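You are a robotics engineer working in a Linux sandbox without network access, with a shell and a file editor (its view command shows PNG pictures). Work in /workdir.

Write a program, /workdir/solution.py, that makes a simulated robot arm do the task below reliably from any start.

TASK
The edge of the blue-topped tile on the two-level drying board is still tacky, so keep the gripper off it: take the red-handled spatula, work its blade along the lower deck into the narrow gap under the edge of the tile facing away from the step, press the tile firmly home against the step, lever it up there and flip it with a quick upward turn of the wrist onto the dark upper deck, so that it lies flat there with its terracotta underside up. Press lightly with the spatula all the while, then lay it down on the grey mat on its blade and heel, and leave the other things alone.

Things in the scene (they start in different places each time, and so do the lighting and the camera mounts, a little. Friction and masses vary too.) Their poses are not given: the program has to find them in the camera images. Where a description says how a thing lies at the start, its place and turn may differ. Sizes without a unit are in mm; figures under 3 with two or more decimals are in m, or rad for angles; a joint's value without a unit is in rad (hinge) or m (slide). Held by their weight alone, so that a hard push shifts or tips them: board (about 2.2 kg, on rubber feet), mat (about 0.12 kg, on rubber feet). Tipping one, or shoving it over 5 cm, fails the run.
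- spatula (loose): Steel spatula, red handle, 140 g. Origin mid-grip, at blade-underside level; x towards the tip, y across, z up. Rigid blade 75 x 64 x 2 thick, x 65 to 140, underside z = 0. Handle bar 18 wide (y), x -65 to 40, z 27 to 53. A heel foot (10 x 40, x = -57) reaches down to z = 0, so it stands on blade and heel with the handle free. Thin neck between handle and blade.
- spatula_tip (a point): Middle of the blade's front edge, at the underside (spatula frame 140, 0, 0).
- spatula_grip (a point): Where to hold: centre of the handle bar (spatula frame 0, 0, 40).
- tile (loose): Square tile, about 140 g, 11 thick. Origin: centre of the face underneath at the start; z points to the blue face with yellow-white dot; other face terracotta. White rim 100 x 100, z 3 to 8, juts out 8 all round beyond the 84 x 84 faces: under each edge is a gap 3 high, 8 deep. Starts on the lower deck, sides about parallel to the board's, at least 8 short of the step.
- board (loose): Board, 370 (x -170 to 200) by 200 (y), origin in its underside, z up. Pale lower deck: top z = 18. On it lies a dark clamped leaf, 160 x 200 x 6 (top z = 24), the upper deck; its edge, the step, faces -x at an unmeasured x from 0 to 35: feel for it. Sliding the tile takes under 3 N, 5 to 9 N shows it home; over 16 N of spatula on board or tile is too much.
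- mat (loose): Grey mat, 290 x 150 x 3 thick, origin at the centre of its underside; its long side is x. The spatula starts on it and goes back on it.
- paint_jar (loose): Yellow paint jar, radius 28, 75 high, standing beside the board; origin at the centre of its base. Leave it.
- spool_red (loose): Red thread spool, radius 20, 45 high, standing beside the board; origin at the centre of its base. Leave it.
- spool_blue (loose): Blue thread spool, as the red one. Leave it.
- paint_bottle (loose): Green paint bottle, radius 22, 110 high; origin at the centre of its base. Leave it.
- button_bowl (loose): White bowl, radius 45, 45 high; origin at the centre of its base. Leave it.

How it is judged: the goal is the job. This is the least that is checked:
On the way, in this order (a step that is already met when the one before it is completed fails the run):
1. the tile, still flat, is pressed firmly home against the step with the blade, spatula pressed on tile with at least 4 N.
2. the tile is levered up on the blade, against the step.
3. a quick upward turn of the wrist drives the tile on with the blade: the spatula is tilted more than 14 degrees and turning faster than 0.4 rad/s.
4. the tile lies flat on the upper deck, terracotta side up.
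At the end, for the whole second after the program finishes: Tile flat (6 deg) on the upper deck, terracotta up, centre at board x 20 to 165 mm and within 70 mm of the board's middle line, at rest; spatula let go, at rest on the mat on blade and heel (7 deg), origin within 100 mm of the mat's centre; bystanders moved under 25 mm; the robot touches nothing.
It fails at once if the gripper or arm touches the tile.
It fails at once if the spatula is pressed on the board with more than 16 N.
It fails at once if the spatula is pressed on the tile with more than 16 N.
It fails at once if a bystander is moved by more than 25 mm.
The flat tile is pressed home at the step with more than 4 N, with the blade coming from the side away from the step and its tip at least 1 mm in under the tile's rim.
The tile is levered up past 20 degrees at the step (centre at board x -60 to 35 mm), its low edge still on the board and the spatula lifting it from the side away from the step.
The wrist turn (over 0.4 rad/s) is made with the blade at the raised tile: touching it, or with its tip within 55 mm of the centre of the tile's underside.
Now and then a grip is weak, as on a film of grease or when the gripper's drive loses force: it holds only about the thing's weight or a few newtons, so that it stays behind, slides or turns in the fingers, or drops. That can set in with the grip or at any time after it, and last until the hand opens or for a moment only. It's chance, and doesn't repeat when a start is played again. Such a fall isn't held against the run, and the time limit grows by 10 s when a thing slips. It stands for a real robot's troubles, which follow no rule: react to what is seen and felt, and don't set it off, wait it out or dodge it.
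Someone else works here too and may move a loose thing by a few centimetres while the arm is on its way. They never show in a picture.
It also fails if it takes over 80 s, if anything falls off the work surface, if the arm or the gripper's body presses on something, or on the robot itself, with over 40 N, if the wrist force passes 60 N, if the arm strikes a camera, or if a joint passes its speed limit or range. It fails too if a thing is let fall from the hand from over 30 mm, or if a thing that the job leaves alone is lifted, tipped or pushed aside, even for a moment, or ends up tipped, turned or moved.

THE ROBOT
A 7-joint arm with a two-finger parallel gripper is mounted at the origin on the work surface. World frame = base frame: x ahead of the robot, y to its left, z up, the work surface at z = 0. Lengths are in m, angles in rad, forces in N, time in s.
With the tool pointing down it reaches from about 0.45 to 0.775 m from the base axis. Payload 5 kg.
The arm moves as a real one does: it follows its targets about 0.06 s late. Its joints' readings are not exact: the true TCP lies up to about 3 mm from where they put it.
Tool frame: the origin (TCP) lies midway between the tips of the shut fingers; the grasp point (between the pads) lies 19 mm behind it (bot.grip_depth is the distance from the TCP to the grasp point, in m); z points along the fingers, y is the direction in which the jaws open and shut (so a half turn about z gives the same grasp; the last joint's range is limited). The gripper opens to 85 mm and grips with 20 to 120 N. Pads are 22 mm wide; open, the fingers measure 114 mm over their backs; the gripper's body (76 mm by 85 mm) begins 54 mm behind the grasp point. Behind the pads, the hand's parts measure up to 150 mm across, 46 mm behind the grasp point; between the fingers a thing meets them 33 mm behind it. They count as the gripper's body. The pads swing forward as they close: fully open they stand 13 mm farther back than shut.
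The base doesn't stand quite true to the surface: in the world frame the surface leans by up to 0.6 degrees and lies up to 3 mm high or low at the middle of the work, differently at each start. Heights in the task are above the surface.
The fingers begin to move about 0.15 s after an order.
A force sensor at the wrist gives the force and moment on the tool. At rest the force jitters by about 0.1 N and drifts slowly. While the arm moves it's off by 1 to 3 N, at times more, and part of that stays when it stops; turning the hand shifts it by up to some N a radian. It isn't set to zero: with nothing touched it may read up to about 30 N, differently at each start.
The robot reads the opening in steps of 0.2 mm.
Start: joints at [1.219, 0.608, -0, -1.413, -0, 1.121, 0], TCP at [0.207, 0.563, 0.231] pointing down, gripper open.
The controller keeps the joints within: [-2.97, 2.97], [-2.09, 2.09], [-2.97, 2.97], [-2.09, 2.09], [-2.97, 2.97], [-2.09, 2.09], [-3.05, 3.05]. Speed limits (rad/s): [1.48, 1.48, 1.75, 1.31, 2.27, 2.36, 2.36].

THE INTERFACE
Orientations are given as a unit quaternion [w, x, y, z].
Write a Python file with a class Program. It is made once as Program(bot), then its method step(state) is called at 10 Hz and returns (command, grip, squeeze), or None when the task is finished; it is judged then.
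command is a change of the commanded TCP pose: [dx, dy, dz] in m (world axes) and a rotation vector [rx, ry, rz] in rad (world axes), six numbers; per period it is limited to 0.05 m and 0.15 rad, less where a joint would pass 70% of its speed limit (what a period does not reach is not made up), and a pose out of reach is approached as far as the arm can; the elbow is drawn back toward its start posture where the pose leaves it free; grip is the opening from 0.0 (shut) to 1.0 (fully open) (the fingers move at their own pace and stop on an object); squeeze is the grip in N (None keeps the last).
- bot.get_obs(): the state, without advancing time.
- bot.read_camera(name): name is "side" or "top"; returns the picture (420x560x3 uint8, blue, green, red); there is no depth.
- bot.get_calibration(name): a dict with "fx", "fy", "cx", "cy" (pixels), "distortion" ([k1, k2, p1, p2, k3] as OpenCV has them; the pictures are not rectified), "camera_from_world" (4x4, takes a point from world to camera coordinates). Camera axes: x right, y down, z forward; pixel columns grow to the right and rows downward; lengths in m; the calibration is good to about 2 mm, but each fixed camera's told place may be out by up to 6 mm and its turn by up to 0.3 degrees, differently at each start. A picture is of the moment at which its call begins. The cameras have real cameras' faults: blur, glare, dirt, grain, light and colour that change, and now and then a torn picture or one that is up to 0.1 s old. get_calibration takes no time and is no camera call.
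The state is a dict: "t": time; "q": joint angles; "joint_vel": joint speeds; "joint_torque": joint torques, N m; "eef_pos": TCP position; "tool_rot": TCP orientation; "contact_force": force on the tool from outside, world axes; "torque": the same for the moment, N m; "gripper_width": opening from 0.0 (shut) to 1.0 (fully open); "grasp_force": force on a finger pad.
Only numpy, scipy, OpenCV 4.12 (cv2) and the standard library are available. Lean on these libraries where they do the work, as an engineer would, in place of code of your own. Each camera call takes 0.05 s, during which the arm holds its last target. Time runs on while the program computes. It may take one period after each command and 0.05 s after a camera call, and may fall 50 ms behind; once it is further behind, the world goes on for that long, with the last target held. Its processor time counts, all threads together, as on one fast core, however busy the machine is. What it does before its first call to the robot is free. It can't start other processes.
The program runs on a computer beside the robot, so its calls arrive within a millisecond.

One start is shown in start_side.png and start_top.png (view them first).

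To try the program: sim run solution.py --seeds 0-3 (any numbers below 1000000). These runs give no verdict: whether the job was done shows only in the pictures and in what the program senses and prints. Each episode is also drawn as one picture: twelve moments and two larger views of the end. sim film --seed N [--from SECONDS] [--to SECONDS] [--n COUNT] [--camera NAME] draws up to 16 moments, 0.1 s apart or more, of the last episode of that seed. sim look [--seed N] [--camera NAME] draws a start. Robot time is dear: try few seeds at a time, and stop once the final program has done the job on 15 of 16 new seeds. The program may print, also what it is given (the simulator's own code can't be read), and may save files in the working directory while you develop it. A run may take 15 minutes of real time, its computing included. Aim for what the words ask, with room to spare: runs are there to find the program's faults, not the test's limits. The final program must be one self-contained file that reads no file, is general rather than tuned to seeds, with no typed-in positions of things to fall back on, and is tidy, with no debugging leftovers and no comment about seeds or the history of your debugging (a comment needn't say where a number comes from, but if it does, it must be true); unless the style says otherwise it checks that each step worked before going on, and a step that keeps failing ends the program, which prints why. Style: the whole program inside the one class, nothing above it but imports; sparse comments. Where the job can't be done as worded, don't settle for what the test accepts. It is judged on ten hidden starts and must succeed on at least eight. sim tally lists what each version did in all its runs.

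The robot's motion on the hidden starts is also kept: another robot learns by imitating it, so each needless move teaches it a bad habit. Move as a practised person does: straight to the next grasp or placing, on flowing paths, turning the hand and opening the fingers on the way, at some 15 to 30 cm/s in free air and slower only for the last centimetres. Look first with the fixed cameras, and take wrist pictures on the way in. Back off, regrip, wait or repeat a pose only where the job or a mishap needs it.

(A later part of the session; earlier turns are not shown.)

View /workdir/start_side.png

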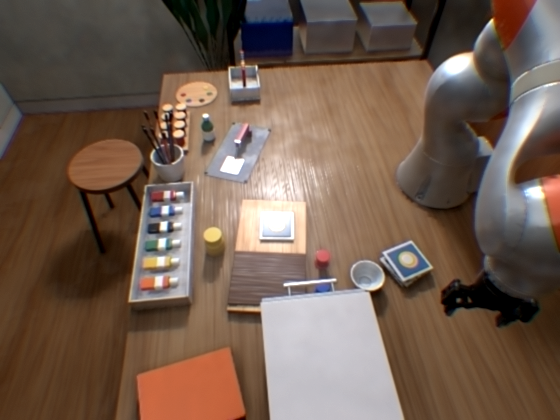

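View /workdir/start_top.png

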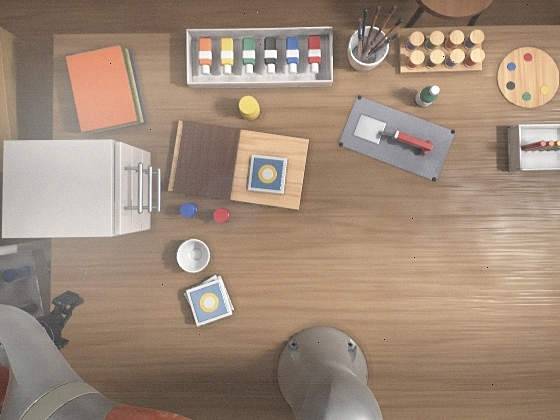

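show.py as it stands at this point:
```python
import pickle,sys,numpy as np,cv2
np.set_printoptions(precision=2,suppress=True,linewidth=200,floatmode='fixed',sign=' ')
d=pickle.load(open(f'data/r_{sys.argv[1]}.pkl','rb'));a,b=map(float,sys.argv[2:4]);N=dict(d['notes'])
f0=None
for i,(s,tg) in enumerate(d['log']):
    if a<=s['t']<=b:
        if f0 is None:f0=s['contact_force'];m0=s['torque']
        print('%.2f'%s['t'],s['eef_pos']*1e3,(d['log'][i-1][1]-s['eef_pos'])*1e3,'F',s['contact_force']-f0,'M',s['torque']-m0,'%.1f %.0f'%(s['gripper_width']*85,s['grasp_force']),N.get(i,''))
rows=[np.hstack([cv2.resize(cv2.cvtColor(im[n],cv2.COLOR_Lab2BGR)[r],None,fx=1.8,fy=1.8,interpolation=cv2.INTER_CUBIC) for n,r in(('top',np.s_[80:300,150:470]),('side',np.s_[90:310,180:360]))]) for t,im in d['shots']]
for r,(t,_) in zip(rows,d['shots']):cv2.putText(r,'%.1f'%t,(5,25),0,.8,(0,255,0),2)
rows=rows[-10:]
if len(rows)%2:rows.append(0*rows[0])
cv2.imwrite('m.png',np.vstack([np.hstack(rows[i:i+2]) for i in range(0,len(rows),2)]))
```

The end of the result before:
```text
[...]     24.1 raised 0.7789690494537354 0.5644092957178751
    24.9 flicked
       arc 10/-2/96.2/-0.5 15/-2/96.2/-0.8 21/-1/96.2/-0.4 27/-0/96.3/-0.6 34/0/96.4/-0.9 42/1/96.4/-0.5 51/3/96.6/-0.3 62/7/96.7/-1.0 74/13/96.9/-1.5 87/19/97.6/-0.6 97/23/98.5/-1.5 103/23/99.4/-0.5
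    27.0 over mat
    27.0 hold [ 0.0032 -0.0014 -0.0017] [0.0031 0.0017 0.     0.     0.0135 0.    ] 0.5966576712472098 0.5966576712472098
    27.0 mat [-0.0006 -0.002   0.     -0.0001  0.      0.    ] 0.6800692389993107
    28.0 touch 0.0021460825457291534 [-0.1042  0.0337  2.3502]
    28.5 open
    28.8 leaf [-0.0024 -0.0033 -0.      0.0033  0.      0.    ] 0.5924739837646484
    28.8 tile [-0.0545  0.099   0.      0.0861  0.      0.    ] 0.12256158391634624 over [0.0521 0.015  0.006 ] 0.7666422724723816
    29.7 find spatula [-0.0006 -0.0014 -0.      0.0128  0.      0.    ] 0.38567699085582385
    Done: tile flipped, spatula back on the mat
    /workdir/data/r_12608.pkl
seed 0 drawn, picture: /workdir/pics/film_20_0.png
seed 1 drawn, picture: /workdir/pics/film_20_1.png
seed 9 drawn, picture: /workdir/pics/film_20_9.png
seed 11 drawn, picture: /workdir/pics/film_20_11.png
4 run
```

```bash
cd /workdir; python3 show.py 12608 8 10.3;python3 show.py 12608 13.3 16.4; cp m.png m1.png; python3 show.py 69651 6 6.9
```

View /workdir/m.png

View /workdir/m1.png

```text
8.02 [591.84 -74.17  52.43] [ 0.14 -0.00  0.17] F [ 0.00  0.00  0.00] M [ 0.00  0.00  0.00] 17.6 27 
8.12 [592.03 -74.17  52.21] [-0.04 -0.01 -0.41] F [-0.16  0.08  0.32] M [ 0.01 -0.00 -0.01] 17.6 27 
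8.22 [592.09 -74.16  51.50] [-0.11 -0.02 -0.50] F [-0.04  0.53 -0.33] M [ 0.00 -0.00 -0.00] 17.6 27 
8.32 [592.08 -74.17  50.69] [-0.09 -0.01 -0.49] F [-0.52  0.00 -0.12] M [ 0.01 -0.00  0.01] 17.6 27 
8.42 [592.08 -74.17  49.89] [-0.09 -0.01 -0.49] F [-0.33  0.23  0.19] M [ 0.01 -0.00  0.01] 17.6 27 
8.52 [592.09 -74.16  49.10] [-0.10 -0.01 -0.50] F [-0.71  0.30  0.11] M [ 0.01  0.01  0.00] 17.6 27 
8.62 [592.09 -74.17  48.30] [-0.10 -0.01 -0.49] F [-0.54  0.48 -0.22] M [ 0.01  0.01  0.00] 17.6 27 
8.72 [592.08 -74.17  47.49] [-0.09 -0.01 -0.48] F [-0.61  0.28 -0.13] M [ 0.01  0.02  0.01] 17.6 26 
8.82 [592.09 -74.16  46.69] [-0.10 -0.02 -0.48] F [-0.55  0.10  0.13] M [ 0.01  0.01  0.01] 17.6 26 
8.92 [592.09 -74.18  45.90] [-0.10  0.00 -0.50] F [-0.97  0.45  0.01] M [ 0.02  0.01 -0.00] 17.6 26 
9.02 [592.08 -74.17  45.10] [-0.09 -0.01 -0.49] F [-0.49  0.17 -0.35] M [ 0.00  0.01  0.00] 17.6 26 
9.12 [592.10 -74.17  44.31] [-0.11 -0.01 -0.50] F [-0.44  0.03 -0.01] M [ 0.01  0.00 -0.00] 17.6 26 
9.22 [592.08 -74.18  43.50] [-0.10  0.00 -0.50] F [-0.21  0.17  0.27] M [ 0.01  0.01 -0.00] 17.6 26 
9.32 [592.08 -74.17  42.72] [-0.09 -0.01 -0.48] F [-0.48  0.59 -0.11] M [ 0.03  0.02  0.00] 17.6 26 
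9.42 [592.09 -74.18  41.95] [-0.10  0.00 -0.51] F [-0.51  0.50 -0.18] M [ 0.01  0.00 -0.00] 17.6 26 
9.52 [592.09 -74.17  41.14] [-0.10 -0.01 -0.49] F [-0.36  0.31  0.08] M [ 0.02  0.01  0.01] 17.6 26 
9.62 [592.08 -74.17  40.34] [-0.10 -0.00 -0.50] F [-0.39  0.52  0.23] M [ 0.00  0.01  0.00] 17.6 26 
9.72 [592.09 -74.17  39.55] [-0.10 -0.00 -0.49] F [-0.11  0.38  0.30] M [ 0.01  0.01  0.00] 17.6 26 
9.82 [592.27 -75.23  39.31] [ 0.15 -1.02  0.04] F [-0.28  0.53  0.19] M [ 0.02 -0.00  0.01] 17.6 26 
9.92 [593.18 -79.37  40.12] [ 0.50 -3.02  0.48] F [-0.78  0.80 -0.61] M [ 0.01  0.03  0.01] 17.6 26 
10.02 [594.81 -87.43  42.74] [ 0.86 -4.65  1.75] F [-0.30  1.21 -0.82] M [ 0.02 -0.01 -0.00] 17.6 26 
10.12 [596.56 -96.34  48.26] [ 0.72 -3.55  3.19] F [-0.10 -0.03 -0.14] M [-0.02  0.00  0.01] 17.6 26 
10.22 [ 597.75 -101.76   54.62] [ 0.15 -1.13  2.43] F [ 0.20 -0.68 -0.07] M [-0.03 -0.01  0.00] 17.6 26 
13.32 [ 543.81 -232.34   35.58] [-0.00 -0.04 -0.39] F [ 0.00  0.00  0.00] M [ 0.00  0.00  0.00] 17.4 26 
13.42 [ 543.82 -232.32   34.80] [-0.02 -0.06 -0.40] F [-0.17 -0.50  0.02] M [-0.01 -0.01 -0.00] 17.4 26 
13.52 [ 543.81 -232.32   33.98] [-0.01 -0.06 -0.39] F [-0.02 -0.05  0.16] M [-0.01 -0.03 -0.01] 17.4 26 
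13.62 [ 543.83 -232.33   33.20] [-0.02 -0.04 -0.40] F [-0.15 -0.41 -0.30] M [-0.01 -0.01  0.00] 17.4 26 
13.72 [ 543.81 -232.32   32.39] [-0.01 -0.05 -0.39] F [-0.38 -0.36 -0.36] M [-0.01 -0.01 -0.01] 17.4 26 
13.82 [ 543.81 -232.33   31.59] [-0.01 -0.04 -0.39] F [ 0.34 -0.38 -0.67] M [-0.01 -0.01  0.01] 17.4 26 
13.92 [ 543.82 -232.32   30.79] [-0.01 -0.06 -0.39] F [-0.23 -0.01 -0.48] M [-0.00 -0.01 -0.00] 17.4 26 
14.02 [ 543.82 -232.33   30.00] [-0.02 -0.05 -0.40] F [-0.02 -0.36 -0.66] M [-0.01 -0.01  0.01] 17.4 26 
14.12 [ 543.82 -232.33   29.20] [-0.02 -0.05 -0.40] F [ 0.03 -0.30 -0.41] M [-0.01 -0.01  0.00] 17.4 26 
14.22 [ 543.81 -232.33   28.39] [-0.01 -0.05 -0.40] F [ 0.09 -0.30 -0.34] M [-0.01 -0.01 -0.00] 17.4 26 
14.32 [ 543.81 -232.32   27.59] [-0.01 -0.06 -0.39] F [-0.39 -0.25 -0.27] M [-0.01  0.01 -0.03] 17.4 26 
14.42 [ 543.82 -232.32   26.79] [-0.02 -0.06 -0.40] F [-0.44 -0.25 -0.10] M [-0.01 -0.01  0.01] 17.4 26 
14.52 [ 543.83 -232.31   26.00] [-0.03 -0.07 -0.40] F [-0.61 -0.09  1.52] M [-0.06  0.03 -0.00] 17.4 26 
14.62 [ 543.90 -232.36   25.49] [-0.09 -0.02 -0.35] F [-0.45  0.17  3.85] M [ 0.05  0.13  0.00] 17.4 27 touch
14.72 [ 543.85 -232.33   25.43] [-0.10 -0.11  0.10] F [-0.06 -0.05  0.49] M [-0.00 -0.01  0.00] 17.4 26 
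14.82 [ 543.79 -232.43   25.38] [-0.10 -0.08 -0.27] F [ 0.31  0.09  3.07] M [ 0.08 -0.03  0.00] 17.4 27 
14.92 [ 543.80 -232.49   25.03] [-0.16 -0.09 -0.34] F [-0.18  0.79  3.97] M [ 0.14  0.06  0.00] 17.4 27 
15.02 [ 543.75 -232.55   24.63] [-0.16 -0.09 -0.36] F [-0.06 -0.13  4.13] M [ 0.14  0.06 -0.01] 17.4 28 
15.12 [ 543.69 -232.61   24.21] [-0.15 -0.09 -0.35] F [-0.41  0.09  4.23] M [ 0.14  0.08 -0.01] 17.4 28 
15.22 [ 543.66 -232.67   23.80] [-0.17 -0.09 -0.36] F [-0.28  0.25  3.95] M [ 0.16  0.08 -0.02] 17.4 28 
15.32 [ 543.60 -232.73   23.37] [-0.15 -0.09 -0.35] F [ 0.04  0.55  3.69] M [ 0.15  0.08 -0.02] 17.4 29 
15.42 [ 543.56 -232.79   22.96] [-0.17 -0.08 -0.36] F [ 0.21  0.16  4.35] M [ 0.15  0.08 -0.02] 17.6 29 
15.52 [ 543.50 -232.84   22.54] [-0.15 -0.09 -0.36] F [ 0.09  0.38  4.26] M [ 0.16  0.09 -0.02] 17.6 30 
15.62 [ 543.46 -232.91   22.13] [-0.16 -0.09 -0.36] F [-0.20  0.11  3.75] M [ 0.14  0.10 -0.00] 17.6 27 
15.72 [ 543.40 -232.96   21.70] [-0.15 -0.09 -0.35] F [-0.12  0.29  3.62] M [ 0.13  0.10 -0.02] 17.6 27 
15.82 [ 543.36 -233.01   21.27] [-0.15 -0.10 -0.34] F [-0.24  0.34  3.34] M [ 0.13  0.09 -0.01] 17.6 27 
15.92 [ 543.30 -233.06   20.85] [-0.14 -0.10 -0.34] F [-0.34  0.56  3.64] M [ 0.15  0.10 -0.02] 17.6 27 
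16.02 [ 543.26 -233.12   20.43] [-0.14 -0.09 -0.34] F [-0.50  0.21  4.02] M [ 0.14  0.10 -0.03] 17.6 27 
16.12 [ 543.20 -233.17   20.00] [-0.13 -0.10 -0.33] F [-0.56 -0.03  3.79] M [ 0.13  0.10 -0.00] 17.6 27 open
16.22 [ 543.17 -233.23   19.82] [-0.09 -0.03 -0.15] F [-0.51 -0.30  4.00] M [ 0.09  0.13 -0.01] 17.6 26 
16.32 [ 543.16 -233.24   19.77] [-0.08 -0.03 -0.10] F [-0.44 -0.38  1.34] M [-0.05  0.04 -0.00] 23.4 0 
6.05 [ 450.47 -287.95   31.85] [ 0.11 -0.03 -3.41] F [ 0.00  0.00  0.00] M [ 0.00  0.00  0.00] 59.5 0 
6.15 [ 450.45 -287.95   26.95] [ 0.15 -0.02 -1.03] F [ 0.09  0.53  0.84] M [ 0.00 -0.02 -0.00] 59.5 0 
6.25 [ 450.51 -287.93   25.82] [ 0.09 -0.04  0.10] F [ 0.17  0.56  0.77] M [-0.00 -0.01  0.01] 59.5 0 
6.35 [ 450.60 -287.95   25.91] [ 0.00 -0.02  0.01] F [-0.10  0.33  0.80] M [-0.01 -0.01 -0.01] 53.7 0 
6.45 [ 450.68 -287.97   25.96] [-0.08  0.00 -0.04] F [ 0.38  0.11  1.70] M [-0.10 -0.07  0.05] 38.9 0 
6.55 [ 450.67 -287.98   25.95] [-0.07  0.01 -0.04] F [ 0.42  0.22  1.60] M [-0.12 -0.07  0.07] 23.9 0 
6.65 [ 450.69 -288.03   26.16] [-0.10  0.06 -0.24] F [-0.72  2.86 10.48] M [-0.27  0.43 -0.18] 16.4 107 gripped
6.75 [ 450.57 -287.89   27.36] [ 0.02 -0.01  1.28] F [-0.16  0.91 -0.66] M [ 0.09 -0.07 -0.00] 16.2 107 
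6.85 [ 450.35 -287.28   32.83] [ 0.00  0.35  3.83] F [ 0.09  0.80 -1.27] M [ 0.09 -0.06 -0.00] 16.2 107
```

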